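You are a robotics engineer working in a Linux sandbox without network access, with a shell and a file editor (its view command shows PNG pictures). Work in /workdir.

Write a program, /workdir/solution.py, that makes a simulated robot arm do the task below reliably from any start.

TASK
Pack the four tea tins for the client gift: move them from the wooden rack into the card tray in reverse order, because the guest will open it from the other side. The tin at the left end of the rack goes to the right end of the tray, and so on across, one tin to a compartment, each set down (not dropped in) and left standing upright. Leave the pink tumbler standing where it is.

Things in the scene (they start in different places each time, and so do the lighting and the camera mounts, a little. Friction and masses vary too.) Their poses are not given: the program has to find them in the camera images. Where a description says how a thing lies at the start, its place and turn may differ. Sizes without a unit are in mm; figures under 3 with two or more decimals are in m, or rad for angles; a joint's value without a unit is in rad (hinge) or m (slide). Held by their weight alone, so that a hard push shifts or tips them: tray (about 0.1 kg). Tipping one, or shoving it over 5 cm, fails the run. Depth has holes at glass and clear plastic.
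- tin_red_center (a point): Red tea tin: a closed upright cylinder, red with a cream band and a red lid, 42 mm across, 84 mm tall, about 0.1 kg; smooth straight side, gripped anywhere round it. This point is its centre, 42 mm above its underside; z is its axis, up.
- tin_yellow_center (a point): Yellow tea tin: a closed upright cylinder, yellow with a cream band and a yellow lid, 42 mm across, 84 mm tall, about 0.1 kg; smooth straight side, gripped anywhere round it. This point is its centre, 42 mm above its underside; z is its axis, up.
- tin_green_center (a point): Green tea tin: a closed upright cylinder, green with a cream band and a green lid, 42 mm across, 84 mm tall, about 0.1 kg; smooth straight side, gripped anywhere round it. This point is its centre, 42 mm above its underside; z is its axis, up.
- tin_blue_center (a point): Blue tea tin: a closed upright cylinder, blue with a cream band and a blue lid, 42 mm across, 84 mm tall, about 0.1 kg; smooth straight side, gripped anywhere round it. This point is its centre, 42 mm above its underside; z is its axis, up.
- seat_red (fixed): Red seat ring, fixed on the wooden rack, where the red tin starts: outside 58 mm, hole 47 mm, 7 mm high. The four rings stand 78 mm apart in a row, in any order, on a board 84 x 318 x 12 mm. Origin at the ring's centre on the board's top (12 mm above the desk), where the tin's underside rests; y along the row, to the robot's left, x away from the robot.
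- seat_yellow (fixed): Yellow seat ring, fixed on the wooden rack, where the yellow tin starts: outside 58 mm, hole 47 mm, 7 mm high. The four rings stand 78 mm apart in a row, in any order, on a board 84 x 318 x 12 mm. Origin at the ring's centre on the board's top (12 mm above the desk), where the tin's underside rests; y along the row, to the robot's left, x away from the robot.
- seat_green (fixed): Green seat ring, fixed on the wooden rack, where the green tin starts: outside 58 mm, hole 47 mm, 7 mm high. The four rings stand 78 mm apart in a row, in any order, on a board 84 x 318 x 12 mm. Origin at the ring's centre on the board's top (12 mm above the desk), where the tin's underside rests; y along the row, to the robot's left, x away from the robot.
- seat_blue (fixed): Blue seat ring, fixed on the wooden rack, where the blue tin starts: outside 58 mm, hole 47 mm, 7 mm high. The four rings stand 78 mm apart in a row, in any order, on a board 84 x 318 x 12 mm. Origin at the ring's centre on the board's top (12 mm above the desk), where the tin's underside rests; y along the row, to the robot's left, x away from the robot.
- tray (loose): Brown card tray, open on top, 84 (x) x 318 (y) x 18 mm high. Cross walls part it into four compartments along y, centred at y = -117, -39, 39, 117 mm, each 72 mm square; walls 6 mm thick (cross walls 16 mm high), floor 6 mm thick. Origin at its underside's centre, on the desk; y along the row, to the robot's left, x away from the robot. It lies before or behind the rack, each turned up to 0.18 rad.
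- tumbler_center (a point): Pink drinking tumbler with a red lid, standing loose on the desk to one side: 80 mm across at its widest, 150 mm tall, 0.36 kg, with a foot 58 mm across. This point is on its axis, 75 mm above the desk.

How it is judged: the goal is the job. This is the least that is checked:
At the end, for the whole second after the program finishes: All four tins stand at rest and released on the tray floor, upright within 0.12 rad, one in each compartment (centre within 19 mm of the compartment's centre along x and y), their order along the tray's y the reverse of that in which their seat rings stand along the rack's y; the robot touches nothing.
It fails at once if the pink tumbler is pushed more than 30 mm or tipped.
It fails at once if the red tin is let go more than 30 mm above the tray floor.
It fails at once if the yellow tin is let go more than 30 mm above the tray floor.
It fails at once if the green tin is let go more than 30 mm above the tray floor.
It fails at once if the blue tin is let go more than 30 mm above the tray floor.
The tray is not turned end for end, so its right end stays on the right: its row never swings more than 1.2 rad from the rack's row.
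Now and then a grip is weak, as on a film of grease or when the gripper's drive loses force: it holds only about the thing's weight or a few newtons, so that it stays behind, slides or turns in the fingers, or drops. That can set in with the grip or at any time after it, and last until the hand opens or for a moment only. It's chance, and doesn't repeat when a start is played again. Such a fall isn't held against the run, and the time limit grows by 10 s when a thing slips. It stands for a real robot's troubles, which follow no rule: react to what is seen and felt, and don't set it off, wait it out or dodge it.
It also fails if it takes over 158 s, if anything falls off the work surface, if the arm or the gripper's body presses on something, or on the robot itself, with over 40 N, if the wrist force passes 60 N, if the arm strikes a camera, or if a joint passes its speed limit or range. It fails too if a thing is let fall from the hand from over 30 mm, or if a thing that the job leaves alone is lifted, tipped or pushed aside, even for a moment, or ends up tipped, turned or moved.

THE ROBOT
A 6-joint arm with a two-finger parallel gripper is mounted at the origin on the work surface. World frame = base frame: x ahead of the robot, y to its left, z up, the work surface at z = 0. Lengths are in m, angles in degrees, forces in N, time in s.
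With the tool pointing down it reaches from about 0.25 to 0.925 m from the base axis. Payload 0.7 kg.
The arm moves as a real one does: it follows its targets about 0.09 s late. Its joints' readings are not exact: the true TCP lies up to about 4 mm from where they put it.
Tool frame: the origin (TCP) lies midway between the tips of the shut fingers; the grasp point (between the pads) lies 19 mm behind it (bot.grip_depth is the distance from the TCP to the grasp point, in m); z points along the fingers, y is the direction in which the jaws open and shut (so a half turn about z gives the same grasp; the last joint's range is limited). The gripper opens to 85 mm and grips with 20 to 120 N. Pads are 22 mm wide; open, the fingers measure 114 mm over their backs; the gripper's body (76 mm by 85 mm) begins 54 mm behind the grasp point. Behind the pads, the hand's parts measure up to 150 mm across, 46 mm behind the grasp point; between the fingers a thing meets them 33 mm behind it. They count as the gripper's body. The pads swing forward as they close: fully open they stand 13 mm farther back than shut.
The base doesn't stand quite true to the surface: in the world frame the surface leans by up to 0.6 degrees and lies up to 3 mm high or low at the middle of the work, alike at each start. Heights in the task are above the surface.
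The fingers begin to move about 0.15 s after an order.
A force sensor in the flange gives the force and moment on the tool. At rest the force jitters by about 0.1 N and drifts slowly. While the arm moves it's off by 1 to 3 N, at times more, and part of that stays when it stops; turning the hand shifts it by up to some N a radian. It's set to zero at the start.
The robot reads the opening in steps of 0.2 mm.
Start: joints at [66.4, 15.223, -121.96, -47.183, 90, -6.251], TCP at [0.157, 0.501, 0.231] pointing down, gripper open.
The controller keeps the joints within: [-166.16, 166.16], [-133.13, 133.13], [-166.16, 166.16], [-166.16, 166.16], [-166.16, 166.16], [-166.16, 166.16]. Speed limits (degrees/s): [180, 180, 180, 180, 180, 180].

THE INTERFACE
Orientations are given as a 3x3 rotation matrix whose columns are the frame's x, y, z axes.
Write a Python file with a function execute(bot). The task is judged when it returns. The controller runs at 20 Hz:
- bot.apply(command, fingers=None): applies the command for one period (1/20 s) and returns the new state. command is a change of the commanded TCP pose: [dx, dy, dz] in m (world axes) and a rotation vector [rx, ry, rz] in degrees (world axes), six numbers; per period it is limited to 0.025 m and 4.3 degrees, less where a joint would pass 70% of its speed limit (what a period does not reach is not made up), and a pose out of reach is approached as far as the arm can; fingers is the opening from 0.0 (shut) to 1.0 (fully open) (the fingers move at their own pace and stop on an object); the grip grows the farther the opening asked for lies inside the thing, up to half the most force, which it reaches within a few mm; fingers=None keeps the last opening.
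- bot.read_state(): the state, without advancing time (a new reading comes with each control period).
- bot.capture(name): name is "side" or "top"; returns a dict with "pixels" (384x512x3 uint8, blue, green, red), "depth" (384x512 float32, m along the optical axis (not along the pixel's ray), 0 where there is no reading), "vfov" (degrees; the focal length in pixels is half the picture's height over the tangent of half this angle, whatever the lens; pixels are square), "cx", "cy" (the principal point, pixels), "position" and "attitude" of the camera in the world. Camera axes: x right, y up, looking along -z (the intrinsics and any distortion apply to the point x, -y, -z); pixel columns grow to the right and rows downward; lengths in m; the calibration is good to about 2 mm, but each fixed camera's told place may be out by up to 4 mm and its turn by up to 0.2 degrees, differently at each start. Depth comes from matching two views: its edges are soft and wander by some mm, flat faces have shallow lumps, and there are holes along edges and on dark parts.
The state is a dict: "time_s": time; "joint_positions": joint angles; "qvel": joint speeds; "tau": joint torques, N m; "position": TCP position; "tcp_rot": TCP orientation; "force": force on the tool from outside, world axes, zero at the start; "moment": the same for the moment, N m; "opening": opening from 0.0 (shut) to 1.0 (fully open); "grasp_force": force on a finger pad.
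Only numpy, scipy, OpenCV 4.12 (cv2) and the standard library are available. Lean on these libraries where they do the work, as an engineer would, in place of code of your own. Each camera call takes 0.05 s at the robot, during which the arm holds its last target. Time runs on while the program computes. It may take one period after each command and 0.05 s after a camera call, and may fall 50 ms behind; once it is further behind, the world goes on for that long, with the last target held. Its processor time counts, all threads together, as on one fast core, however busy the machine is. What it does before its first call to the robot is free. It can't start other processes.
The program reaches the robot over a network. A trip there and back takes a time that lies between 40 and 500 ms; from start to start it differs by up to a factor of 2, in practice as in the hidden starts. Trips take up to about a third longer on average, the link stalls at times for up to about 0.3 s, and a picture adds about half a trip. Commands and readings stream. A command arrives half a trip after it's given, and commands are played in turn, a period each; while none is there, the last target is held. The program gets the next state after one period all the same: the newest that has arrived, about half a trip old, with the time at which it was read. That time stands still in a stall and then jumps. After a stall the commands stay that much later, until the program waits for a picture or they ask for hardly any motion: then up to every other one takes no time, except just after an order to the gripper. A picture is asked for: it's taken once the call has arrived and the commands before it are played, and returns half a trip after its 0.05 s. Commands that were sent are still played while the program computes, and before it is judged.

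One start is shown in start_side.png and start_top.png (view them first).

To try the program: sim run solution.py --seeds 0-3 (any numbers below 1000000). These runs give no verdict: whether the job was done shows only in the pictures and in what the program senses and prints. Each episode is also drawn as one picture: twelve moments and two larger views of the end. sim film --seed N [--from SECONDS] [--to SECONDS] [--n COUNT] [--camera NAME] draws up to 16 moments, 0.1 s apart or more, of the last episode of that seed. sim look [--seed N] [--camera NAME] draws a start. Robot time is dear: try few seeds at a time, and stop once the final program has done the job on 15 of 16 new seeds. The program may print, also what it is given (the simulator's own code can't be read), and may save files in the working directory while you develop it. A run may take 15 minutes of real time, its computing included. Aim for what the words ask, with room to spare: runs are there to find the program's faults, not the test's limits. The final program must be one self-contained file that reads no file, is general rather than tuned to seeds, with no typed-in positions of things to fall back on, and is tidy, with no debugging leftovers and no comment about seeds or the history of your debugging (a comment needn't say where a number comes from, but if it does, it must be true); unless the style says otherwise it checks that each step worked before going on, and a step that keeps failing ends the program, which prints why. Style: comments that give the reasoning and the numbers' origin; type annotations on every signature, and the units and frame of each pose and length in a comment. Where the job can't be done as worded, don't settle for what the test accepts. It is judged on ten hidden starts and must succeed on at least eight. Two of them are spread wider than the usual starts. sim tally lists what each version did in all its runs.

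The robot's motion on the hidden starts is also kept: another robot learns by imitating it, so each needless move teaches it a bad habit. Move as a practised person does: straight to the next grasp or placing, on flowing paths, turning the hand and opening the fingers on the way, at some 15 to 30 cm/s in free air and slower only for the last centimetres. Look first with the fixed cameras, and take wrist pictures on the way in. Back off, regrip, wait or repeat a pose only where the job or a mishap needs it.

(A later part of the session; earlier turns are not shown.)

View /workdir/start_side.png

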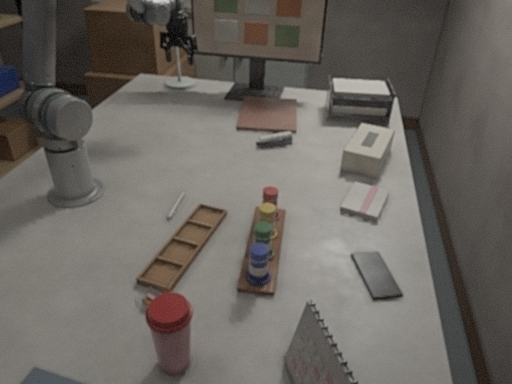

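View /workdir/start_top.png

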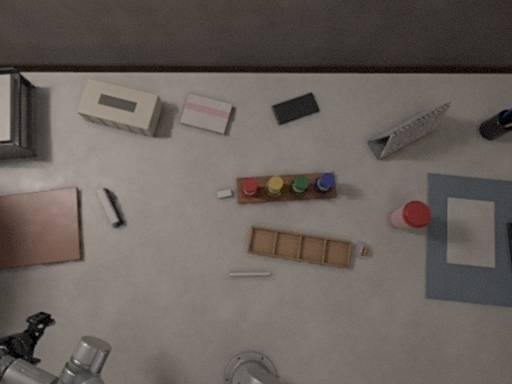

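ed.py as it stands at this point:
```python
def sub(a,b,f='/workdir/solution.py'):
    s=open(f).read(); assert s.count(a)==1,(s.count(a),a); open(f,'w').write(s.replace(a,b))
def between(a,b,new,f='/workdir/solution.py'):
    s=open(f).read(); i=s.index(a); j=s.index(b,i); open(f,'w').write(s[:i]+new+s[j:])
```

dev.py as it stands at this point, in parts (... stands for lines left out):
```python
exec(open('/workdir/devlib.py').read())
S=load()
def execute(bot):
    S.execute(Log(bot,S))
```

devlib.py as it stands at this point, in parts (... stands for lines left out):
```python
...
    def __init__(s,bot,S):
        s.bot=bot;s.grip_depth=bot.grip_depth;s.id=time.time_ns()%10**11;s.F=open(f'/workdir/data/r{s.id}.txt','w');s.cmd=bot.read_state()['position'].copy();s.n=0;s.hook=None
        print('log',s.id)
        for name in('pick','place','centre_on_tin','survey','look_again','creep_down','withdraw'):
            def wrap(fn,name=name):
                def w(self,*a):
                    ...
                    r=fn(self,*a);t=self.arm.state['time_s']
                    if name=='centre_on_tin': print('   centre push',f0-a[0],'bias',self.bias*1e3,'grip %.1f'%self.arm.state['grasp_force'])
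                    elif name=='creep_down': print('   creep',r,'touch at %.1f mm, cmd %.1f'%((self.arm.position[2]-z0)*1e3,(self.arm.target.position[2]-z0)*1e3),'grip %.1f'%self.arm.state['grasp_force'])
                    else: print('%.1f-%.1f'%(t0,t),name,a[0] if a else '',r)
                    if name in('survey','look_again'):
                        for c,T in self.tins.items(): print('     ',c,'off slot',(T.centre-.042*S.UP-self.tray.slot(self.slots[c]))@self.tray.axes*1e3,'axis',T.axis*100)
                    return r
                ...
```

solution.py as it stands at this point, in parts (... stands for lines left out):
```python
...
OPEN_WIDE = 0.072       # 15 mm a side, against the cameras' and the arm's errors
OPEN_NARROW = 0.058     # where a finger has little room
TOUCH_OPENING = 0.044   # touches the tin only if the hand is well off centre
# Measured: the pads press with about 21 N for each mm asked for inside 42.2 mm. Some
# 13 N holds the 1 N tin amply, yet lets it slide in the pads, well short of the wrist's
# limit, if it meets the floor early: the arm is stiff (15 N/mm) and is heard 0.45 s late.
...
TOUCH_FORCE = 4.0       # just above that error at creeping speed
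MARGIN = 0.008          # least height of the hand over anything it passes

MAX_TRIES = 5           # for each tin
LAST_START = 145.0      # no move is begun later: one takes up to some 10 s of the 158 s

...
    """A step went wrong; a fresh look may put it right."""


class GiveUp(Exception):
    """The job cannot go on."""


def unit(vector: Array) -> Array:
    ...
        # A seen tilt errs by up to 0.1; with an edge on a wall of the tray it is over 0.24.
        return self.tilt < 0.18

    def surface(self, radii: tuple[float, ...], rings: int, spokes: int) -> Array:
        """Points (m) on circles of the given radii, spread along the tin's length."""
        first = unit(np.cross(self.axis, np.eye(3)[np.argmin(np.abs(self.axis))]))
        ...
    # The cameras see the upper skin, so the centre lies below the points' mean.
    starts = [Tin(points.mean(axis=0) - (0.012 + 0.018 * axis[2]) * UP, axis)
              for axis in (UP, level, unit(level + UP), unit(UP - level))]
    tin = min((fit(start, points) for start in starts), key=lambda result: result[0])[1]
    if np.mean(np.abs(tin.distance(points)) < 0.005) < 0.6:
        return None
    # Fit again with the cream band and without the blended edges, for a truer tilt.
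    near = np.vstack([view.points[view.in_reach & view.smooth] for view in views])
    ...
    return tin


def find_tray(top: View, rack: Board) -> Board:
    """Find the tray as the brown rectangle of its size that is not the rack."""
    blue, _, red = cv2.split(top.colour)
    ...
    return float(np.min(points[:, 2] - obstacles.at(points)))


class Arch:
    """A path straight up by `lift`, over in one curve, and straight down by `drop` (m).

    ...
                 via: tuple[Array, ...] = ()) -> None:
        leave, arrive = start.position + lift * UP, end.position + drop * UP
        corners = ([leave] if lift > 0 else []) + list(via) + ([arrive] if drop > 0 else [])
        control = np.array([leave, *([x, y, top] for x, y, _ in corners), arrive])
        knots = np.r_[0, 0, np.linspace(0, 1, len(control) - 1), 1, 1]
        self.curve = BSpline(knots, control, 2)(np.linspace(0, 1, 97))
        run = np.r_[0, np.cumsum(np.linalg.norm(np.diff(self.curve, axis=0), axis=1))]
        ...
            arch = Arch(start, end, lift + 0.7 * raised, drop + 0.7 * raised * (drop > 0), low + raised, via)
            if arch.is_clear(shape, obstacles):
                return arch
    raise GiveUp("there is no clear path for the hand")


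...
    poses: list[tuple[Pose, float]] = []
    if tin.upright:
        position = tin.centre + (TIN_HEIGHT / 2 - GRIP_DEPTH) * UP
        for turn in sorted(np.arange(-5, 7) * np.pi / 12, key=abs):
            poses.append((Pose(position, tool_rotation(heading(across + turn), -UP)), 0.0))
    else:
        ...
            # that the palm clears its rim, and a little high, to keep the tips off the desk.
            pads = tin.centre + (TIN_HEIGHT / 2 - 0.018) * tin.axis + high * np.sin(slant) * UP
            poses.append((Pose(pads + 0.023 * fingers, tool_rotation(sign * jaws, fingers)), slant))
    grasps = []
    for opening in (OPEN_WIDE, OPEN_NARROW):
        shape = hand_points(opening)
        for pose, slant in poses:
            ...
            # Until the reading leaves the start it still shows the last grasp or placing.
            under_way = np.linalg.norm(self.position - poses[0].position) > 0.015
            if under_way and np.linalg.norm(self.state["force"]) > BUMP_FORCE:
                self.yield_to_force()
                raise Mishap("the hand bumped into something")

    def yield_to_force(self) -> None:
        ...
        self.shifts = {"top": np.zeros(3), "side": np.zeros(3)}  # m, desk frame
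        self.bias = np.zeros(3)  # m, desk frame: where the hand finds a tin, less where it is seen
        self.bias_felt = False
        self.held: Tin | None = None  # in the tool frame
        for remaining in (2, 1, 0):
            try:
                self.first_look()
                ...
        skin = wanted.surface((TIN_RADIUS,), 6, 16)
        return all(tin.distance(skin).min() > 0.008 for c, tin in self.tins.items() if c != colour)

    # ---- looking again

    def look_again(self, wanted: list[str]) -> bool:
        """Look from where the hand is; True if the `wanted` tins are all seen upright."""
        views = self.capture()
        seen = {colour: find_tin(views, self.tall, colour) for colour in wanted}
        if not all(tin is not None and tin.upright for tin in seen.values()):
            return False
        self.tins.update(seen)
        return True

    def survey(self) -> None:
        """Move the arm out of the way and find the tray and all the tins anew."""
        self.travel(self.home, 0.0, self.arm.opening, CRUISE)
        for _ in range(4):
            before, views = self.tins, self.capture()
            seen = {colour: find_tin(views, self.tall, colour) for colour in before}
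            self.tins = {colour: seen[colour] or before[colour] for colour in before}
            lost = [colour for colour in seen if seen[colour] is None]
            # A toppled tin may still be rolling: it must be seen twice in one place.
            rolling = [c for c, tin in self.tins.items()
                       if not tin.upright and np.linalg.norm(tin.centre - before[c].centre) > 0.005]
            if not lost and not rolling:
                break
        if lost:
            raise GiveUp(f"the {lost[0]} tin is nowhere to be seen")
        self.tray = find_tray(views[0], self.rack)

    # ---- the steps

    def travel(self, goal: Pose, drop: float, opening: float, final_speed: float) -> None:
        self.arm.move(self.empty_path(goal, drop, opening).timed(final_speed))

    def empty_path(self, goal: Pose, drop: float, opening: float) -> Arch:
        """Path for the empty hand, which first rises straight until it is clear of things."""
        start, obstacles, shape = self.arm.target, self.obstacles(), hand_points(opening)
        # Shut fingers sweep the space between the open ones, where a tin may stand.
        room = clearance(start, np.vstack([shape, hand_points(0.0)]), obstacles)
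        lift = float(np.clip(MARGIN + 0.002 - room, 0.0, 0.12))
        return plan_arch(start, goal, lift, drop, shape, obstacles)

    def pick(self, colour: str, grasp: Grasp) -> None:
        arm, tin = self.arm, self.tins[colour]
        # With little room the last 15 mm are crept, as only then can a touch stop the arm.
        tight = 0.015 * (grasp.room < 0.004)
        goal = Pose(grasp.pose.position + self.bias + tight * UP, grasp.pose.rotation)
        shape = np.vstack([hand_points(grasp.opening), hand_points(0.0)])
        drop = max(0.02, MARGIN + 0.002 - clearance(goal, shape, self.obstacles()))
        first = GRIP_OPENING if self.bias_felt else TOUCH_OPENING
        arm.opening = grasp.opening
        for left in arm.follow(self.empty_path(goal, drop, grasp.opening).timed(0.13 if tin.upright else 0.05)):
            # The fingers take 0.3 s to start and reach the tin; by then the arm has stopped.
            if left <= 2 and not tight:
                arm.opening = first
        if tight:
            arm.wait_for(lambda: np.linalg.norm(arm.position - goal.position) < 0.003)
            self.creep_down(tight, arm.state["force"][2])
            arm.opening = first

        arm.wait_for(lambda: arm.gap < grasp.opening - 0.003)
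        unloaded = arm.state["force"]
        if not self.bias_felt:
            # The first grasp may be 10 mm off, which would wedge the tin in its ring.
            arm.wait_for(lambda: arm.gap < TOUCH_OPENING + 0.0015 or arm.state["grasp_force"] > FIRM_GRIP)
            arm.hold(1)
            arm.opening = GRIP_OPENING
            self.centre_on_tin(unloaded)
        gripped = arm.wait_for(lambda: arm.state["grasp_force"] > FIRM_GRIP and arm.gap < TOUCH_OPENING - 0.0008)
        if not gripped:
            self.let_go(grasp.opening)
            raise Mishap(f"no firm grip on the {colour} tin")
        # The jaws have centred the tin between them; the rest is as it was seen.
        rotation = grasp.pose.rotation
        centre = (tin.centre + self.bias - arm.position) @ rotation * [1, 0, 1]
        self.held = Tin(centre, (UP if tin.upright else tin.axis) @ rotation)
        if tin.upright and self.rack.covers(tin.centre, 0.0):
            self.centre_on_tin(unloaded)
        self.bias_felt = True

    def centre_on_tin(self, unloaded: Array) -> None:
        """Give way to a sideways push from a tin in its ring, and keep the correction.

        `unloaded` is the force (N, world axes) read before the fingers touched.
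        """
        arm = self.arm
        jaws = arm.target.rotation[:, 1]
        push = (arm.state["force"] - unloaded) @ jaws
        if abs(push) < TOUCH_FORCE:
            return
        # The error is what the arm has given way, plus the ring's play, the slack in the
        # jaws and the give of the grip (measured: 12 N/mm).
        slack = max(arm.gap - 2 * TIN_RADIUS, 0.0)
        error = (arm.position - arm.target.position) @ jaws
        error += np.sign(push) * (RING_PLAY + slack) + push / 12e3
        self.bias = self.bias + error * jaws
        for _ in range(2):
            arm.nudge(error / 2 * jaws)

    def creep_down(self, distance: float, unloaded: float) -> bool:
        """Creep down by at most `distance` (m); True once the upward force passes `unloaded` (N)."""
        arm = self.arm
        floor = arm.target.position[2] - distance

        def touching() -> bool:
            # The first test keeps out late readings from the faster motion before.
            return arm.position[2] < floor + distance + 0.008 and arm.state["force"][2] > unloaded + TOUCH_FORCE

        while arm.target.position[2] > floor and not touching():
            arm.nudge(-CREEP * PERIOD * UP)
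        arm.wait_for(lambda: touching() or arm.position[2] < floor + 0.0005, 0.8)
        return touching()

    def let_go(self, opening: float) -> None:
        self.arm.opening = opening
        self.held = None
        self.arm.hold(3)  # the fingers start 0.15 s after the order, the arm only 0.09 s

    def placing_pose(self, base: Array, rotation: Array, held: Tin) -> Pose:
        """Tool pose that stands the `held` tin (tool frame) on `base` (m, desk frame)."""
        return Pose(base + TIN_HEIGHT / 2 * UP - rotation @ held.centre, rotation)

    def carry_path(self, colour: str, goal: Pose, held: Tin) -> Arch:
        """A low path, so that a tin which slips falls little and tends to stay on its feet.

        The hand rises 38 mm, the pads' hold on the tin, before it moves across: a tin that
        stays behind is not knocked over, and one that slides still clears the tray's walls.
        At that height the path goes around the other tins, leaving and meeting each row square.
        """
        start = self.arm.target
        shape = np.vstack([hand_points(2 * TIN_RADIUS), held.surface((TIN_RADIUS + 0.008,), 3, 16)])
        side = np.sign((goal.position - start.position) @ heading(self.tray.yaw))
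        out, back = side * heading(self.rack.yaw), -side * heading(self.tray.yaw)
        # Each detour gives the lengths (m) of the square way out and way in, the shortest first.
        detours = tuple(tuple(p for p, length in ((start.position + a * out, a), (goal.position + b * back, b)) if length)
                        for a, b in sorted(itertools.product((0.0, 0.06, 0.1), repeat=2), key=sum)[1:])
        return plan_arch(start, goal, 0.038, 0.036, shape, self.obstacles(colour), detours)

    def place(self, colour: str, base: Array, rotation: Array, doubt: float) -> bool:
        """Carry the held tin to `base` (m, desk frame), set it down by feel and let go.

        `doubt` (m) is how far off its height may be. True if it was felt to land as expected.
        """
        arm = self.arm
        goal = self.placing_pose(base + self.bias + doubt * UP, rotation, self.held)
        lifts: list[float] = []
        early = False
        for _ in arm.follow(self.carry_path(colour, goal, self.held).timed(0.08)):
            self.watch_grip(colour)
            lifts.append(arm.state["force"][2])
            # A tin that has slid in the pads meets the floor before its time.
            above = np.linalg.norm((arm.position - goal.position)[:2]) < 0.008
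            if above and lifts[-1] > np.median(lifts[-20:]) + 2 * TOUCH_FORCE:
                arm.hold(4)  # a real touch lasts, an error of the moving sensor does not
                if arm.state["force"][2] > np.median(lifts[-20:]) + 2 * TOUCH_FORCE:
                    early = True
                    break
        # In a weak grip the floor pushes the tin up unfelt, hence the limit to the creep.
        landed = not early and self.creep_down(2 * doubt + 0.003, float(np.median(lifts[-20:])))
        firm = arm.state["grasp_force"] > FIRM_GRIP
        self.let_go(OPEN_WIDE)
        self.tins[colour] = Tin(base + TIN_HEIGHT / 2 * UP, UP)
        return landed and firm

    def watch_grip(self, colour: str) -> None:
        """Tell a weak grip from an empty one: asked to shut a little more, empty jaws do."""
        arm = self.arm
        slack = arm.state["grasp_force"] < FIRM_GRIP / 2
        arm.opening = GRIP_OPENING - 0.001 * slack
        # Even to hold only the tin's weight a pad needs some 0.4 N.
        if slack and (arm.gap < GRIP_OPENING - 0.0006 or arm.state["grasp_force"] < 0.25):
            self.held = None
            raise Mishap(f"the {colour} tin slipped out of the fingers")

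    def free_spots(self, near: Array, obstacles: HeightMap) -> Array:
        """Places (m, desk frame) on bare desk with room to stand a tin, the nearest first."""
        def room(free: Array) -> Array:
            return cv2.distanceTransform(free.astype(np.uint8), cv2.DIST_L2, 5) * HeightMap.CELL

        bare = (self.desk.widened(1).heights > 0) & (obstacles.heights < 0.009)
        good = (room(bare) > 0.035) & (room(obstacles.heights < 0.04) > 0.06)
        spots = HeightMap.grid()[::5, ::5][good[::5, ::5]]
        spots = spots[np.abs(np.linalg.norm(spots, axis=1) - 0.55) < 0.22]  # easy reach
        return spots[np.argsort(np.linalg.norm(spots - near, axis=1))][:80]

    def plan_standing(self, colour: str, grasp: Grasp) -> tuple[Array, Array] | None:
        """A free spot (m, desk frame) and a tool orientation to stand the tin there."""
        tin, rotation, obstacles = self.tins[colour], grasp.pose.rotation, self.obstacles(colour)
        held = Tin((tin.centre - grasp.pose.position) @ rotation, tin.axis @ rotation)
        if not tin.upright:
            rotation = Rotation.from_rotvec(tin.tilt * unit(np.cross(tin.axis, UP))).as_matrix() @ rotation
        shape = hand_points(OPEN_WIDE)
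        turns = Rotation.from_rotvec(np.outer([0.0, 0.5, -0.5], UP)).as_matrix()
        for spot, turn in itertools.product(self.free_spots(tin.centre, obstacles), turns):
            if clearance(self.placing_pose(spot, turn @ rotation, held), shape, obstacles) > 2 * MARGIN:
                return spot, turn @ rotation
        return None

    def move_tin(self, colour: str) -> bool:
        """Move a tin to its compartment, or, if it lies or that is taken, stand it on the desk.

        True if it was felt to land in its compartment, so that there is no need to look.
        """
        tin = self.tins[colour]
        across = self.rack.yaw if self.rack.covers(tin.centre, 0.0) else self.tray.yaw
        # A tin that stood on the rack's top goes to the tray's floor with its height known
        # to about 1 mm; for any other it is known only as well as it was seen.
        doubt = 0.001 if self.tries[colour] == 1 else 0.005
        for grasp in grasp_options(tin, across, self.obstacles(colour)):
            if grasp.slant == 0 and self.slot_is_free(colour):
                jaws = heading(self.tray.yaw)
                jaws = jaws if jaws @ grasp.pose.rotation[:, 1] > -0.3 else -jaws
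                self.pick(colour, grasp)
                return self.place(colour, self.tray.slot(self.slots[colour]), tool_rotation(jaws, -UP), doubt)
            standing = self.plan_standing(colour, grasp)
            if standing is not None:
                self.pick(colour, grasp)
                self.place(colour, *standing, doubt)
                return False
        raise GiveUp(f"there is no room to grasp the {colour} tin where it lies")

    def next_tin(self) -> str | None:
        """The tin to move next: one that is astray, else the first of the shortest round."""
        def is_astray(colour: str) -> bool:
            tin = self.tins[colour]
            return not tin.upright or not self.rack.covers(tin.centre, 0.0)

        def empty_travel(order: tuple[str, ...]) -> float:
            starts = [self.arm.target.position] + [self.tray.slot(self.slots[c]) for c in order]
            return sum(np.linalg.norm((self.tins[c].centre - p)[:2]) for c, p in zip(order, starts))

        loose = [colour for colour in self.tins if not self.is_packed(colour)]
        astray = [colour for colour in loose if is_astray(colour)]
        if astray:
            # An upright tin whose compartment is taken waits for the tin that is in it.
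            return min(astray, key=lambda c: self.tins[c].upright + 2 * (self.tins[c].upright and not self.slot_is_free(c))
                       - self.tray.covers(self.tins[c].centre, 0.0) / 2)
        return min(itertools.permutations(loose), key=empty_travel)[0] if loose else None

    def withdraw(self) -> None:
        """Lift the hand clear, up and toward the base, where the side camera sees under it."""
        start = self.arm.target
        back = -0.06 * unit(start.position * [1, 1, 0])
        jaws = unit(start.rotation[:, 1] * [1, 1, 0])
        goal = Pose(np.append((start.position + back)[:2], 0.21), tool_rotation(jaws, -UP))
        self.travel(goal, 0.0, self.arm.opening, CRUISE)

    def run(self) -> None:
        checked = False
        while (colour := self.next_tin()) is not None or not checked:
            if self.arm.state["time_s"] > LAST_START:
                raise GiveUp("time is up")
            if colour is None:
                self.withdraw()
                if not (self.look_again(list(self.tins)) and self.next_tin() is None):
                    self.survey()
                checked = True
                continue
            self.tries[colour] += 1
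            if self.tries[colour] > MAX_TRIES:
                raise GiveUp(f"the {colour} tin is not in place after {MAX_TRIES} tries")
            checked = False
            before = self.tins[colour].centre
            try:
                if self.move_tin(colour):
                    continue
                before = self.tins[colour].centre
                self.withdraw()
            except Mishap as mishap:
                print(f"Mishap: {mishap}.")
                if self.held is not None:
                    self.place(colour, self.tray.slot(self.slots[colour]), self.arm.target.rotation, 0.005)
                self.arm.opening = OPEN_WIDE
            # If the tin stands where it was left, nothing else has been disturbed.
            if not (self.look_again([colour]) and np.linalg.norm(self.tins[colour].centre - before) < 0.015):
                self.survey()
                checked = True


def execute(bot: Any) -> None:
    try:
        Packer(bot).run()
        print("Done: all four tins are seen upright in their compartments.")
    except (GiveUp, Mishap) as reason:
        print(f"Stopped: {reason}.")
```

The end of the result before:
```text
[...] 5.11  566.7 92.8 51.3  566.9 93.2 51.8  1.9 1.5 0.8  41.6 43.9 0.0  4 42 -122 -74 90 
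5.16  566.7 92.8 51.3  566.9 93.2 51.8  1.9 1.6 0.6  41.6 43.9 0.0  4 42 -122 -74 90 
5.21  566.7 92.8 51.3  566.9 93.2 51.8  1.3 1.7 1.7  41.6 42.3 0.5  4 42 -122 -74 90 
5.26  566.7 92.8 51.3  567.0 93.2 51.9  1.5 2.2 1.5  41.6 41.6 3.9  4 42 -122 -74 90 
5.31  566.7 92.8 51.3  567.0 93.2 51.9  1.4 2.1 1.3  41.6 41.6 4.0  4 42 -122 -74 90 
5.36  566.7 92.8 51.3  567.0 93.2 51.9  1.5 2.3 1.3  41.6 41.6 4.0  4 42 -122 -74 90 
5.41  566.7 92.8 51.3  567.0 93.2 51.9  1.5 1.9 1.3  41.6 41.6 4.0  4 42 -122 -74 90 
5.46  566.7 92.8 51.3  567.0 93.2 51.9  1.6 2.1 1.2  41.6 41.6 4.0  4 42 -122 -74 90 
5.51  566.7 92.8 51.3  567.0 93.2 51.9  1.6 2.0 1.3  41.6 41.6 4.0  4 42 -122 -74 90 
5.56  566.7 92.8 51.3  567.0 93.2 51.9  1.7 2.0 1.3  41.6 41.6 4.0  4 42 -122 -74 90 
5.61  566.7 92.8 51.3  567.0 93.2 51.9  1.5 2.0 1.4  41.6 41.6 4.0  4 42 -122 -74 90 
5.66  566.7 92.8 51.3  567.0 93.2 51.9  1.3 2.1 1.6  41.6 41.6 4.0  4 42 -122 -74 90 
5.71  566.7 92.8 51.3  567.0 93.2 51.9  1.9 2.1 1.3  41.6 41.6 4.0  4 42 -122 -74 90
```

```bash
cd /workdir; ls data/c87851478069*; python3 - <<'E'
import pickle,glob,numpy as np,cv2
fs=sorted(glob.glob('data/c87851478069*'))
C=[pickle.load(open(f,'rb'))['pixels'] for f in fs]
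r=lambda i: cv2.resize(np.hstack([C[i][110:290,130:380],C[i+1][90:270,170:420]]),None,fx=2.5,fy=2.5,interpolation=cv2.INTER_CUBIC)
cv2.imwrite('v1.png',np.vstack([r(2),r(len(C)-2)]))
E
```

View /workdir/v1.png

```text
data/c87851478069_00top.pkl
data/c87851478069_01side.pkl
data/c87851478069_02top.pkl
data/c87851478069_03side.pkl
data/c87851478069_04top.pkl
data/c87851478069_05side.pkl
data/c87851478069_06top.pkl
data/c87851478069_07side.pkl
data/c87851478069_08top.pkl
data/c87851478069_09side.pkl
data/c87851478069_10top.pkl
data/c87851478069_11side.pkl
```

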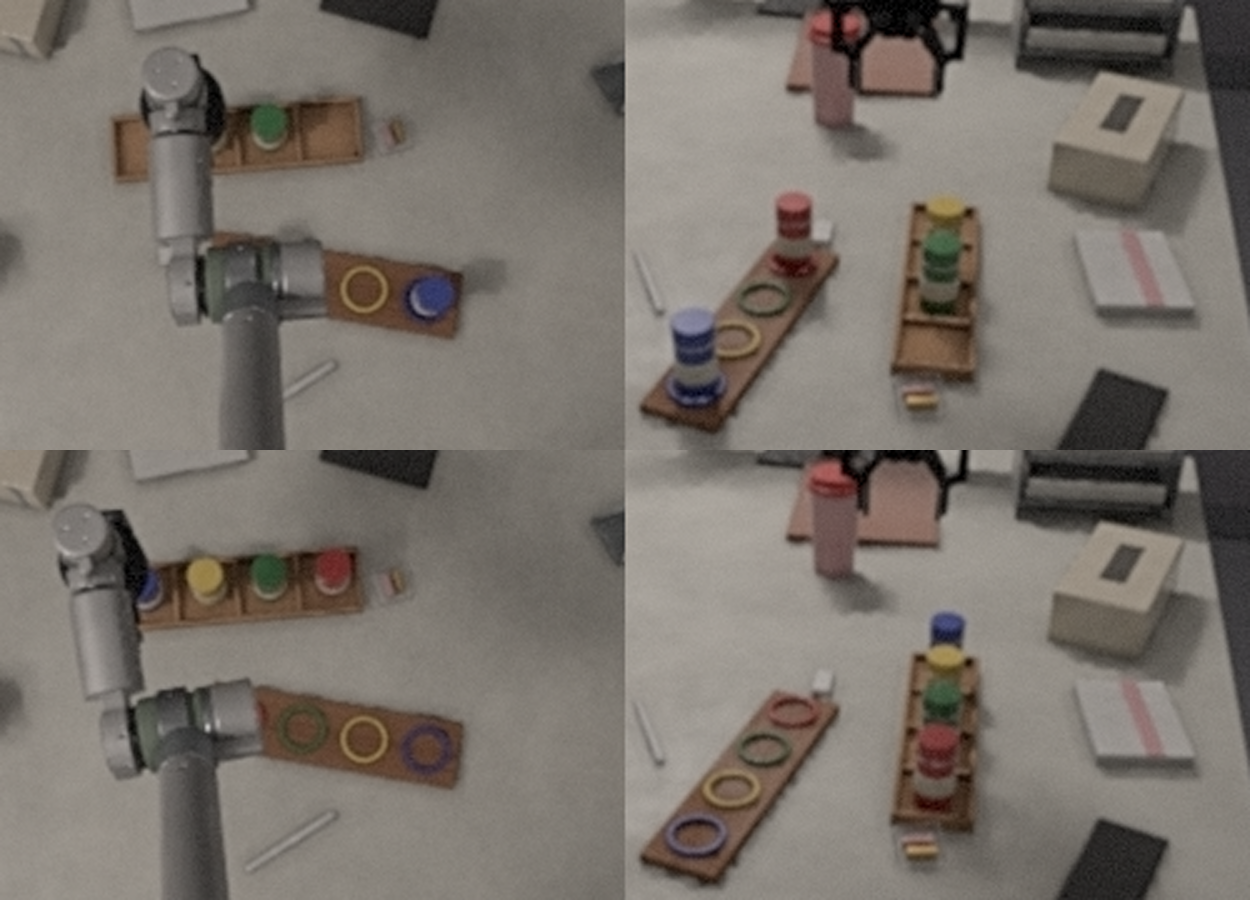

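```bash
cd /workdir; python3 - <<'E'
from ed import *
between('# Measured: the pads press','# Motion.','''# Measured: the pads press 21 N harder for each mm asked for inside the tin, and meet it
# at 41.8 to 42.2 mm. The grip is trimmed to 14 N, which holds the 1 N tin amply yet lets
# it slide in the pads, well short of the wrist's limit, if it meets the floor early: the
# arm is stiff (15 N/mm) and a touch is known only some 0.45 s later.
GRIP_OPENING = 0.0411
GRIP_STIFFNESS = 21e3   # N/m
GRIP_FORCE = 14.0
FIRM_GRIP = 6.0         # pad force below which a grip is weak or empty

''')
sub("MAX_TRIES = 5 ","MAX_TRIES = 6 ")
sub('''class GiveUp(Exception):
    """The job cannot go on."""
''','''class Bump(Mishap):
    """The hand, or the tin in it, ran into something."""


class GiveUp(Exception):
    """The job cannot go on."""


class NoPath(GiveUp):
    """No clear path was found between two poses."""
''')
sub('raise GiveUp("there is no clear path','raise NoPath("there is no clear path')
sub('''        control = np.array([leave, *([x, y, top] for x, y, _ in corners), arrive])
''','''        corners = corners or [(leave + arrive) / 2]
        control = np.array([leave, *([x, y, top] for x, y, _ in corners), arrive])
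''')
sub('''    def surface(self''','''    @property
    def lowest(self) -> float:
        """Height (m) of its lowest point."""
        return float(self.centre[2] - TIN_HEIGHT / 2 * abs(self.axis[2]) - TIN_RADIUS * np.sin(self.tilt))

    def surface(self''')
sub('''    tin = min((fit(start, points) for start in starts), key=lambda result: result[0])[1]
    if np.mean(np.abs(tin.distance(points)) < 0.005) < 0.6:
''','''    # A tin rests on the desk, the rack or the tray; fits that float or sink are false.
    fits = sorted((fit(start, points) for start in starts), key=lambda result: result[0])
    tin = next((tin for _, tin in fits if -0.008 < tin.lowest < 0.03), None)
    if tin is None or np.mean(np.abs(tin.distance(points)) < 0.005) < 0.6:
''')
sub('''def find_tray(''','''def lid_is_seen(views: list[View], colour: str, lid: Array) -> bool:
    """Whether a lid of that colour is seen at `lid` (m, desk frame), give or take 12 mm."""
    offsets = np.vstack([view.coloured_points(colour) for view in views]) - lid
    offsets = offsets[(np.linalg.norm(offsets[:, :2], axis=1) < 0.04) & (np.abs(offsets[:, 2]) < 0.006)]
    return len(offsets) > 20 and bool(np.linalg.norm(offsets.mean(axis=0)) < 0.012)


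def find_tray(''')
sub('''    grasps = []
    for opening''','''    # Of a grasp's two half turns, keep to those from which the short way back to jaws
    # ahead stays within the last joint's range.
    poses = [(p, slant) for p, slant in poses if -2.3 < np.arctan2(p.rotation[1, 1], p.rotation[0, 1]) < 1.6]
    grasps = []
    for opening''')
sub("np.arange(-5, 7) * np.pi / 12","np.arange(-7, 6) * np.pi / 12")
sub('''                self.yield_to_force()
                raise Mishap("the hand bumped into something")''','''                raise Bump("the hand bumped into something")''')
sub('''        self.held: Tin | None = None  # in the tool frame
''','''        self.grip: float | None = None  # m, the opening that gives the wanted grip, once known
''')
between('    # ---- looking again','def execute(','''    # ---- looking again

    def stands_where_left(self, colour: str) -> bool:
        """Look from where the hand is; True if the tin is upright about where it was left."""
        tin = find_tin(self.capture(), self.tall, colour)
        if tin is None or not tin.upright or np.linalg.norm(tin.centre - self.tins[colour].centre) > 0.015:
            return False
        self.tins[colour] = tin
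        return True

    def tray_looks_packed(self) -> bool:
        """Look from where the hand is. The side camera sees every lid past the arm."""
        views = self.capture()
        return all(lid_is_seen(views, colour, tin.centre + TIN_HEIGHT / 2 * UP)
                   for colour, tin in self.tins.items())

    def survey(self) -> None:
        """Move the arm out of the way and find the tray and all the tins anew."""
        self.arm.move(self.empty_path(self.home, 0.0, self.arm.opening).timed(CRUISE))
        for _ in range(5):
            before, views = self.tins, self.capture()
            seen = {colour: find_tin(views, self.tall, colour) for colour in before}
            self.tins = {colour: seen[colour] or before[colour] for colour in before}
            lost = [colour for colour in seen if seen[colour] is None]
            # A toppled tin may still be rolling: it must be seen twice in one place.
            rolling = any(not tin.upright and np.linalg.norm(tin.centre - before[colour].centre) > 0.004
                          for colour, tin in self.tins.items())
            if not lost and not rolling:
                break
        if lost:
            raise GiveUp(f"the {lost[0]} tin is nowhere to be seen")
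        self.tray = find_tray(views[0], self.rack)

    # ---- paths

    def empty_path(self, goal: Pose, drop: float, opening: float, least_lift: float = 0.0) -> Arch:
        """Path for the empty hand, which first rises straight until it is clear of things."""
        start, obstacles = self.arm.target, self.obstacles()
        lift = max(least_lift, rise_to_clear(start, opening, obstacles))
        return plan_arch(start, goal, lift, drop, hand_points(opening), obstacles)

    def carry_path(self, colour: str, start: Pose, goal: Pose, held: Tin) -> Arch:
        """A low path, so that a tin which slips falls little and tends to stay on its feet.

        The hand rises 38 mm, the pads' hold on the tin, before it moves across: a tin that
        stays behind is not knocked over, and one that slides still clears the tray's walls.
        At that height the path goes around the other tins. `held` is in the tool frame.
        """
        shape = np.vstack([hand_points(2 * TIN_RADIUS), held.surface((TIN_RADIUS + 0.008,), 3, 16)])
        side = np.sign((goal.position - start.position) @ heading(self.tray.yaw))
        detours = []
        # A detour leaves the rack, meets the tray, or both, square to the row for this far (m).
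        for out, back in sorted(itertools.product((0.0, 0.06, 0.1), repeat=2), key=sum)[1:]:
            leaving = [start.position + side * out * heading(self.rack.yaw)] if out else []
            meeting = [goal.position - side * back * heading(self.tray.yaw)] if back else []
            detours.append((*leaving, *meeting))
        return plan_arch(start, goal, 0.038, 0.036, shape, self.obstacles(colour), tuple(detours))

    def free_spots(self, near: Array, obstacles: HeightMap) -> Array:
        """Places (m, desk frame) on bare desk with room to stand a tin, the nearest first."""
        def room(free: Array) -> Array:
            return cv2.distanceTransform(free.astype(np.uint8), cv2.DIST_L2, 5) * HeightMap.CELL

        bare = (self.desk.widened(1).heights > 0) & (obstacles.heights < 0.009)
        good = (room(bare) > 0.035) & (room(obstacles.heights < 0.04) > 0.06)
        spots = HeightMap.grid()[::6, ::6][good[::6, ::6]]
        spots = spots[np.abs(np.linalg.norm(spots, axis=1) - 0.55) < 0.22]  # easy reach
        return spots[np.argsort(np.linalg.norm(spots - near, axis=1))][:60]

    def plan_standing(self, colour: str, grasp: Grasp, held: Tin) -> tuple[Array, Array]:
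        """A free spot (m, desk frame), and the tool's orientation, to stand the tin there."""
        tin, rotation, obstacles = self.tins[colour], grasp.pose.rotation, self.obstacles(colour)
        if not tin.upright:
            rotation = Rotation.from_rotvec(tin.tilt * unit(np.cross(tin.axis, UP))).as_matrix() @ rotation
        shape = hand_points(OPEN_WIDE)
        rotations = Rotation.from_rotvec(np.outer([0.0, 0.5, -0.5], UP)).as_matrix() @ rotation
        for spot, rotation in itertools.product(self.free_spots(tin.centre, obstacles), rotations):
            if clearance(placing_pose(spot, rotation, held), shape, obstacles) > 2 * MARGIN:
                return spot, rotation
        raise NoPath(f"there is no room to stand the {colour} tin")

    # ---- picking

    def pick(self, colour: str, grasp: Grasp) -> Tin:
        """Go to a tin and grip it. Returns how it sits in the tool frame."""
        arm, tin = self.arm, self.tins[colour]
        # With little room the last 15 mm are crept, as only then can a touch stop the arm.
        tight = 0.015 if grasp.room < 0.004 else 0.0
        goal = Pose(grasp.pose.position + self.bias + tight * UP, grasp.pose.rotation)
        path = self.empty_path(goal, max(0.02, rise_to_clear(goal, grasp.opening, self.obstacles())), grasp.opening)
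        closing = GRIP_OPENING if self.bias_felt else TOUCH_OPENING
        arm.opening = grasp.opening
        for left in arm.follow(path.timed(0.13 if tin.upright else 0.05)):
            # The fingers take 0.3 s to start and reach the tin; by then the arm has stopped.
            if left <= 2 and not tight:
                arm.opening = closing
        if tight:
            arm.wait_for(lambda: np.linalg.norm(arm.position - goal.position) < 0.003)
            self.creep_down(tight, arm.state["force"][2])
            arm.opening = closing

        arm.wait_for(lambda: arm.gap < grasp.opening - 0.003)
        unloaded = arm.state["force"]
        in_ring = tin.upright and self.rack.covers(tin.centre, 0.0)
        if not self.bias_felt:
            # The first grasp may be 10 mm off, and a full grip would wedge the tin in its ring.
            arm.wait_for(lambda: arm.gap < TOUCH_OPENING + 0.0015 or arm.state["grasp_force"] > FIRM_GRIP)
            arm.hold(1)
            arm.opening = GRIP_OPENING
            self.centre_on_tin(unloaded)
        if not self.await_grip():
            # A tin is there but the fingers hardly press: take hold afresh where the hand is.
            print(f"The grip on the {colour} tin is weak; gripping again.")
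            self.let_go(grasp.opening)
            arm.wait_for(lambda: arm.gap > TOUCH_OPENING + 0.005)
            arm.opening = GRIP_OPENING
            if not self.await_grip():
                raise Mishap(f"no firm grip on the {colour} tin")
        # The jaws have centred the tin between them; the rest is as it was seen.
        rotation = grasp.pose.rotation
        held = Tin((tin.centre + self.bias - arm.position) @ rotation * [1, 0, 1], tin.axis @ rotation)
        if in_ring:
            self.centre_on_tin(unloaded)
        self.bias_felt, self.grip = True, None
        return held

    def await_grip(self) -> bool:
        """Wait for the closing fingers; True if they press firmly on a tin's width."""
        arm = self.arm
        arm.wait_for(lambda: arm.gap < TOUCH_OPENING - 0.001)
        if arm.wait_for(lambda: arm.state["grasp_force"] > FIRM_GRIP, 0.4):
            if arm.gap < TOUCH_OPENING + 0.001:
                return True
            raise Mishap("the fingers are stopped wider than a tin")
        if arm.gap < GRIP_OPENING + 0.0003:
            raise Mishap("the fingers shut on nothing")
        return False

    def centre_on_tin(self, unloaded: Array) -> None:
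        """Give way to a sideways push from a tin in its ring, and keep the correction.

        `unloaded` is the force (N, world axes) read before the fingers touched.
        """
        arm = self.arm
        jaws = arm.target.rotation[:, 1]
        push = (arm.state["force"] - unloaded) @ jaws
        if abs(push) < 3.0:  # the sensor's error as the arm settles reaches 2 N
            return
        # The error is what the arm has given way, plus the ring's play, the slack in the
        # jaws and the give of the grip (measured: 12 N/mm).
        slack = max(arm.gap - 2 * TIN_RADIUS, 0.0)
        error = (arm.position - arm.target.position) @ jaws
        error += np.sign(push) * (RING_PLAY + slack) + push / 12e3
        self.bias = self.bias + error * jaws
        for _ in range(2):
            arm.nudge(error / 2 * jaws)

    # ---- placing

    def watch_grip(self, colour: str, lifted: bool) -> None:
        """Trim the grip once the tin hangs free, and notice if the tin is lost."""
        arm = self.arm
        force = arm.state["grasp_force"]
        if self.grip is None and lifted and force > FIRM_GRIP:
            self.grip = GRIP_OPENING + (force - GRIP_FORCE) / GRIP_STIFFNESS
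        grip = self.grip or GRIP_OPENING
        # Asked to shut 1 mm more, empty jaws do, while a weak grip still stops on the tin.
        slack = force < FIRM_GRIP / 2
        arm.opening = grip - 0.001 if slack else grip

        def empty() -> bool:
            return slack and arm.gap < grip - 0.0005

        # Even to hold just the tin's weight a pad needs some 0.4 N. With less the tin is
        # likely gone, and the hand waits to know rather than come down on top of it.
        arm.wait_for(lambda: empty() or arm.state["grasp_force"] > 0.3, 1.0)
        if empty():
            raise Mishap(f"the {colour} tin slipped out of the fingers")

    def carry(self, colour: str, goal: Pose, held: Tin) -> tuple[bool, float]:
        """Carry the `held` tin (tool frame) to `goal`, or until it meets something under it.

        Returns whether it got there untouched, and the upward force (N) read in free air.
        """
        arm = self.arm
        lifts: list[float] = []

        def over_goal() -> bool:
            return bool(np.linalg.norm((arm.position - goal.position)[:2]) < 0.008)

        for _ in range(3):
            start = arm.target
            try:
                for _ in arm.follow(self.carry_path(colour, start, goal, held).timed(0.08)):
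                    self.watch_grip(colour, arm.position[2] > start.position[2] + 0.01)
                    lifts.append(arm.state["force"][2])
                    # A tin that has slid in the pads meets the floor before its time.
                    if over_goal() and lifts[-1] > np.median(lifts[-20:]) + 2 * TOUCH_FORCE:
                        return False, float(np.median(lifts[-20:]))
                return True, float(np.median(lifts[-20:]))
            except Bump:
                if over_goal():
                    return False, float(np.median(lifts[-20:]))
                arm.yield_to_force()  # the next path starts from here, and so runs higher
        raise GiveUp(f"the {colour} tin keeps running into something")

    def creep_down(self, distance: float, unloaded: float) -> bool:
        """Creep down by at most `distance` (m); True once the upward force passes `unloaded` (N)."""
        arm = self.arm
        start = arm.target.position[2]
        end = start - distance

        def touching() -> bool:
            # The first test keeps out late readings from the faster motion before.
            return arm.position[2] < start + 0.008 and arm.state["force"][2] > unloaded + TOUCH_FORCE

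        while arm.target.position[2] > end and not touching():
            arm.nudge(-CREEP * PERIOD * UP)
        arm.wait_for(lambda: touching() or arm.position[2] < end + 0.0005, 0.8)
        return touching()

    def let_go(self, opening: float) -> None:
        self.arm.opening = opening
        self.arm.hold(3)  # the fingers start 0.15 s after the order, the arm only 0.09 s

    def place(self, colour: str, held: Tin, base: Array, rotation: Array) -> bool:
        """Stand the `held` tin (tool frame) on `base` (m, desk frame) by feel, and let go.

        True if it was felt to land as expected.
        """
        arm = self.arm
        # From the rack's top to the tray's floor the height is known to about 1 mm; after
        # a mishap it is known only as well as the tin was seen.
        doubt = 0.001 if self.tries[colour] == 1 else 0.004
        goal = placing_pose(base + self.bias + doubt * UP, rotation, held)
        arrived, unloaded = self.carry(colour, goal, held)
        # In a weak grip the floor pushes the tin up unfelt, hence the limit to the creep.
        landed = self.creep_down(arm.target.position[2] - goal.position[2] + 2 * doubt + 0.004, unloaded)
        firm = arm.state["grasp_force"] > FIRM_GRIP
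        self.let_go(OPEN_WIDE)
        self.tins[colour] = Tin(base + TIN_HEIGHT / 2 * UP, UP)
        return arrived and landed and firm

    # ---- the job

    def move_tin(self, colour: str) -> bool:
        """Move a tin to its compartment, or, if it lies or that is taken, stand it on the desk.

        True if it was felt to land in its compartment, so that there is no need to look.
        """
        tin = self.tins[colour]
        across = self.rack.yaw if self.rack.covers(tin.centre, 0.0) else self.tray.yaw
        for grasp in grasp_options(tin, across, self.obstacles(colour))[:12]:
            rotation = grasp.pose.rotation
            held = Tin((tin.centre - grasp.pose.position) @ rotation, tin.axis @ rotation)
            direct = grasp.slant == 0 and self.slot_is_free(colour)
            try:
                if direct:
                    base, rotation = self.tray.slot(self.slots[colour]), tool_rotation(heading(self.tray.yaw), -UP)
                else:
                    base, rotation = self.plan_standing(colour, grasp, held)
                # No tin is taken up before there is a way to put it down.
                self.carry_path(colour, grasp.pose, placing_pose(base, rotation, held), held)
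                held = self.pick(colour, grasp)
            except NoPath:
                continue
            return self.place(colour, held, base, rotation) and direct
        raise GiveUp(f"the hand cannot get at the {colour} tin where it is")

    def next_tin(self) -> str | None:
        """The tin to move next: one that is astray, else the first of the shortest round."""
        def urgency(colour: str) -> tuple[bool, bool, bool]:
            # Lying tins and those on the tray may be in the way of the others.
            tin = self.tins[colour]
            return not tin.upright, self.slot_is_free(colour), bool(self.tray.covers(tin.centre, 0.02))

        def empty_travel(order: tuple[str, ...]) -> float:
            starts = [self.arm.target.position] + [self.tray.slot(self.slots[c]) for c in order]
            return sum(np.linalg.norm((self.tins[c].centre - p)[:2]) for c, p in zip(order, starts))

        loose = [colour for colour in self.tins if not self.is_packed(colour)]
        astray = [c for c in loose if not (self.tins[c].upright and self.rack.covers(self.tins[c].centre, 0.0))]
        if astray:
            return max(astray, key=urgency)
        return min(itertools.permutations(loose), key=empty_travel)[0] if loose else None

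    def withdraw(self) -> None:
        """Lift the hand up and toward the base, where the side camera sees under it."""
        start = self.arm.target
        back = start.position - 0.06 * unit(start.position * [1, 1, 0])
        jaws = unit(start.rotation[:, 1] * [1, 1, 0])
        goal = Pose(np.append(back[:2], max(0.2, back[2] + 0.03)), tool_rotation(jaws, -UP))
        # Straight up past a tin's height first, since a lost tin may stand anywhere.
        lift = max(RACK_TOP + TIN_HEIGHT + 2 * MARGIN - start.position[2], 0.005)
        self.arm.move(self.empty_path(goal, 0.0, self.arm.opening, lift).timed(CRUISE))

    def run(self) -> None:
        while (colour := self.next_tin()) is not None:
            self.tries[colour] += 1
            if self.tries[colour] > MAX_TRIES:
                raise GiveUp(f"the {colour} tin is not in place after {MAX_TRIES} tries")
            if self.arm.state["time_s"] > LAST_START:
                raise GiveUp("time is up")
            try:
                sure = self.move_tin(colour)
            except Mishap as mishap:
                print(f"Mishap: {mishap}.")
                sure = False
                if isinstance(mishap, Bump):
                    self.arm.yield_to_force()
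                self.let_go(max(self.arm.opening, OPEN_NARROW))
            if sure and self.next_tin() is not None:
                continue
            self.withdraw()
            # If the tin stands where it was left, nothing else has been disturbed.
            as_believed = sure or self.stands_where_left(colour)
            if not as_believed or (self.next_tin() is None and not self.tray_looks_packed()):
                self.survey()


''')
sub('''class Arch:''','''def rise_to_clear(pose: Pose, opening: float, obstacles: HeightMap) -> float:
    """How far (m) above `pose` the empty hand is clear of things, also between its fingers."""
    room = clearance(pose, np.vstack([hand_points(opening), hand_points(0.0)]), obstacles)
    return float(np.clip(MARGIN + 0.002 - room, 0.0, 0.12))


def placing_pose(base: Array, rotation: Array, held: Tin) -> Pose:
    """Tool pose that stands the `held` tin (tool frame) on `base` (m, desk frame)."""
    return Pose(base + TIN_HEIGHT / 2 * UP - rotation @ held.centre, rotation)


class Arch:''')
sub("'survey','look_again','creep_down'","'survey','stands_where_left','tray_looks_packed','creep_down'",'devlib.py')
sub("in('survey','look_again')","in('survey',)",'devlib.py')
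sub("a[0] if a else '',r)","a[0] if a else '',r if name!='pick' else r.centre*1e3)",'devlib.py')
sub("41.9/85","41.7/85",'mock.py')
E
python3 - <<'E'
import pickle,numpy as np,solution as S
L,_=pickle.load(open('/workdir/data/e0.pkl','rb'))
for s in L[::70]+L[530::25]:
    R=s['tcp_rot'];q=np.radians(s['joint_positions']);left=np.array([-np.sin(q[0]),np.cos(q[0]),0]);link=S.unit(np.cross(R[:,2],left))
    print(round(np.arctan2(-R[:,1]@link,R[:,0]@link),2),round(q[5],2),end=' | ')
E
OMP_NUM_THREADS=1 OPENBLAS_NUM_THREADS=1 python3 mock.py | grep cpu && sim run dev.py --seeds 1-4
```

```text
-0.11 -0.11 | -1.62 -1.62 | -1.62 -1.62 | -1.62 -1.62 | -1.62 -1.62 | -1.62 -1.62 | -1.71 -1.71 | -1.71 -1.71 | -1.71 -1.71 | -1.41 -1.41 | -1.64 -1.64 | -2.09 -2.09 | -1.12 -1.12 | cpu [  9.6  10.4  18.8  21.8  23.  550.1] vmax 28.020707846371703
cpu [  9.5  10.9  18.4  18.6  22.3 586.8] vmax 28.0063552437694
cpu [  7.3   9.8  19.5  21.   21.7 577.1] vmax 28.058733493620448
cpu [  4.4   5.1  10.1  11.6  11.7 565.8] vmax 28.054268198183966
seed 1: ran (28.81 s, 0.26 s of it while the program computed)
  peaks (forces smoothed over 0.04 s; joint_speed as a share of its limit): {'wrist_N': 25.37, 'joint_speed': 0.31}
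  printed:
    log 66359056214
       centre push [-0.1  0.3  0.2] bias [0. 0. 0.] grip 0.0
       centre push [-0.3 -0.2  1.4] bias [0. 0. 0.] grip 15.9
    1.1-5.3 pick red [-0.3 -0.   1.7]
       creep True touch at -0.7 mm, cmd -3.8 grip 16.7
    5.3-8.0 place red True
       centre push [0.3 1.3 1.1] bias [0. 0. 0.] grip 16.0
    8.0-10.6 pick blue [-0.4 -0.   1.8]
       creep True touch at -0.8 mm, cmd -3.8 grip 16.7
    10.6-13.7 place blue True
       centre push [-0.2 -0.3  2.2] bias [0. 0. 0.] grip 16.0
    13.7-16.1 pick yellow [-0.4 -0.   1.8]
       creep True touch at -0.5 mm, cmd -3.5 grip 16.6
    16.1-18.8 place yellow True
       centre push [-0.7  0.3  1.5] bias [0. 0. 0.] grip 16.0
    18.8-21.4 pick green [-0.1 -0.   1.8]
       creep True touch at -1.0 mm, cmd -4.0 grip 16.6
    21.4-25.1 place green True
    25.1-26.3 withdraw  None
    26.3-26.3 tray_looks_packed  True
    Done: all four tins are seen upright in their compartments.
seed 2: ran (31.92 s, 0.42 s of it while the program computed)
  peaks (forces smoothed over 0.04 s; joint_speed as a share of its limit): {'wrist_N': 11.76, 'joint_speed': 0.26}
  printed:
    log 66431989874
       centre push [-7.4  1.2  7.6] bias [-6.   0.9 -0. ] grip 3.5
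       centre push [ 0.  -0.3  2.2] bias [-6.   0.9 -0. ] grip 12.0
    0.8-5.0 pick green [-0.4 -0.   1.9]
       creep True touch at -2.0 mm, cmd -4.8 grip 16.6
    5.0-8.0 place green True
       centre push [ 0.2 -0.1  2.1] bias [-6.   0.9 -0. ] grip 14.0
    8.0-10.3 pick blue [ 0.1 -0.   2.4]
       creep True touch at -1.8 mm, cmd -4.5 grip 16.7
    10.3-13.5 place blue True
       centre push [-0.8  1.   2.5] bias [-6.   0.9 -0. ] grip 14.1
    13.5-15.8 pick red [-0.7 -0.   2.2]
       creep True touch at -2.0 mm, cmd -4.3 grip 16.4
    15.8-18.6 place red True
       centre push [0.1 0.9 2.6] bias [-6.   0.9 -0. ] grip 14.0
    18.6-21.1 pick yellow [-0.3 -0.   2.4]
       creep True touch at -1.8 mm, cmd -4.5 grip 16.7
    21.1-24.9 place yellow True
    24.9-26.1 withdraw  None
    26.1-26.1 tray_looks_packed  False
    26.1-29.6 survey  None
          green off slot [-0.3  3.6 -2. ] axis [  0.   0. 100.]
          red off slot [ 0.7  2.1 -0.7] axis [  0.   0. 100.]
          blue off slot [ 0.   2.3 -0.1] axis [  0.   0. 100.]
          yellow off slot [ 1.3  1.4 -0.6] axis [  0.   0. 100.]
    Done: all four tins are seen upright in their compartments.
seed 3: ran (28.13 s, 0.18 s of it while the program computed)
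  peaks (forces smoothed over 0.04 s; joint_speed as a share of its limit): {'wrist_N': 22.91, 'joint_speed': 0.33}
  printed:
    log 66130802488
       centre push [-0.3  0.1 -0.6] bias [0. 0. 0.] grip 0.1
       centre push [-6.7 -0.4  8.1] bias [-2.9 -0.1  0. ] grip 16.5
    1.0-5.3 pick red [-0.4 -0.   1.7]
       creep True touch at -1.3 mm, cmd -4.3 grip 17.1
    5.3-8.9 place red True
       centre push [0.7 0.5 2.4] bias [-2.9 -0.1  0. ] grip 14.1
    8.9-11.4 pick green [-0.2 -0.   1.6]
       creep True touch at 0.3 mm, cmd -2.8 grip 16.9
    11.4-14.2 place green True
       centre push [-0.1  0.3  0.7] bias [-2.9 -0.1  0. ] grip 14.1
    14.2-16.6 pick blue [-0.3 -0.   1.6]
       creep True touch at -0.8 mm, cmd -3.8 grip 16.7
    16.6-19.5 place blue True
       centre push [-0.2  0.3  0.7] bias [-2.9 -0.1  0. ] grip 14.1
    19.5-21.9 pick yellow [-0.2 -0.   1.5]
       creep True touch at -0.2 mm, cmd -3.3 grip 16.8
    21.9-24.5 place yellow True
    24.5-25.7 withdraw  None
    25.7-25.7 tray_looks_packed  True
    Done: all four tins are seen upright in their compartments.
seed 4: ran (27.2 s, 0.21 s of it while the program computed)
  peaks (forces smoothed over 0.04 s; joint_speed as a share of its limit): {'wrist_N': 11.78, 'joint_speed': 0.27}
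  printed:
    log 66457747635
       centre push [ 0.  -0.2 -0.1] bias [0. 0. 0.] grip 0.0
       centre push [-0.1 -0.6  1.1] bias [0. 0. 0.] grip 15.9
    0.9-4.5 pick blue [-0.3 -0.   1.7]
       creep True touch at -1.0 mm, cmd -4.0 grip 16.5
    4.5-7.8 place blue True
       centre push [-2.2  1.2  3.8] bias [0. 0. 0.] grip 16.0
    7.8-10.2 pick red [-0.2 -0.   2.2]
       creep True touch at -1.6 mm, cmd -4.0 grip 16.5
    10.2-13.5 place red True
       centre push [-7.4 -0.1  7.2] bias [-2.6  0.4 -0. ] grip 16.6
    13.5-15.9 pick green [-0.9 -0.   2.3]
       creep True touch at -1.2 mm, cmd -4.0 grip 17.1
    15.9-18.7 place green True
       centre push [-1.4 -0.1  2.5] bias [-2.6  0.4 -0. ] grip 16.1
    18.7-21.1 pick yellow [-0.  -0.   2.5]
       creep True touch at -1.2 mm, cmd -3.8 grip 16.7
    21.1-23.9 place yellow True
    23.9-25.0 withdraw  None
    25.0-25.0 tray_looks_packed  True
    Done: all four tins are seen upright in their compartments.
seed 1 drawn, picture: /workdir/pics/film_15_1.png
seed 2 drawn, picture: /workdir/pics/film_15_2.png
seed 3 drawn, picture: /workdir/pics/film_15_3.png
seed 4 drawn, picture: /workdir/pics/film_15_4.png
4 run
```

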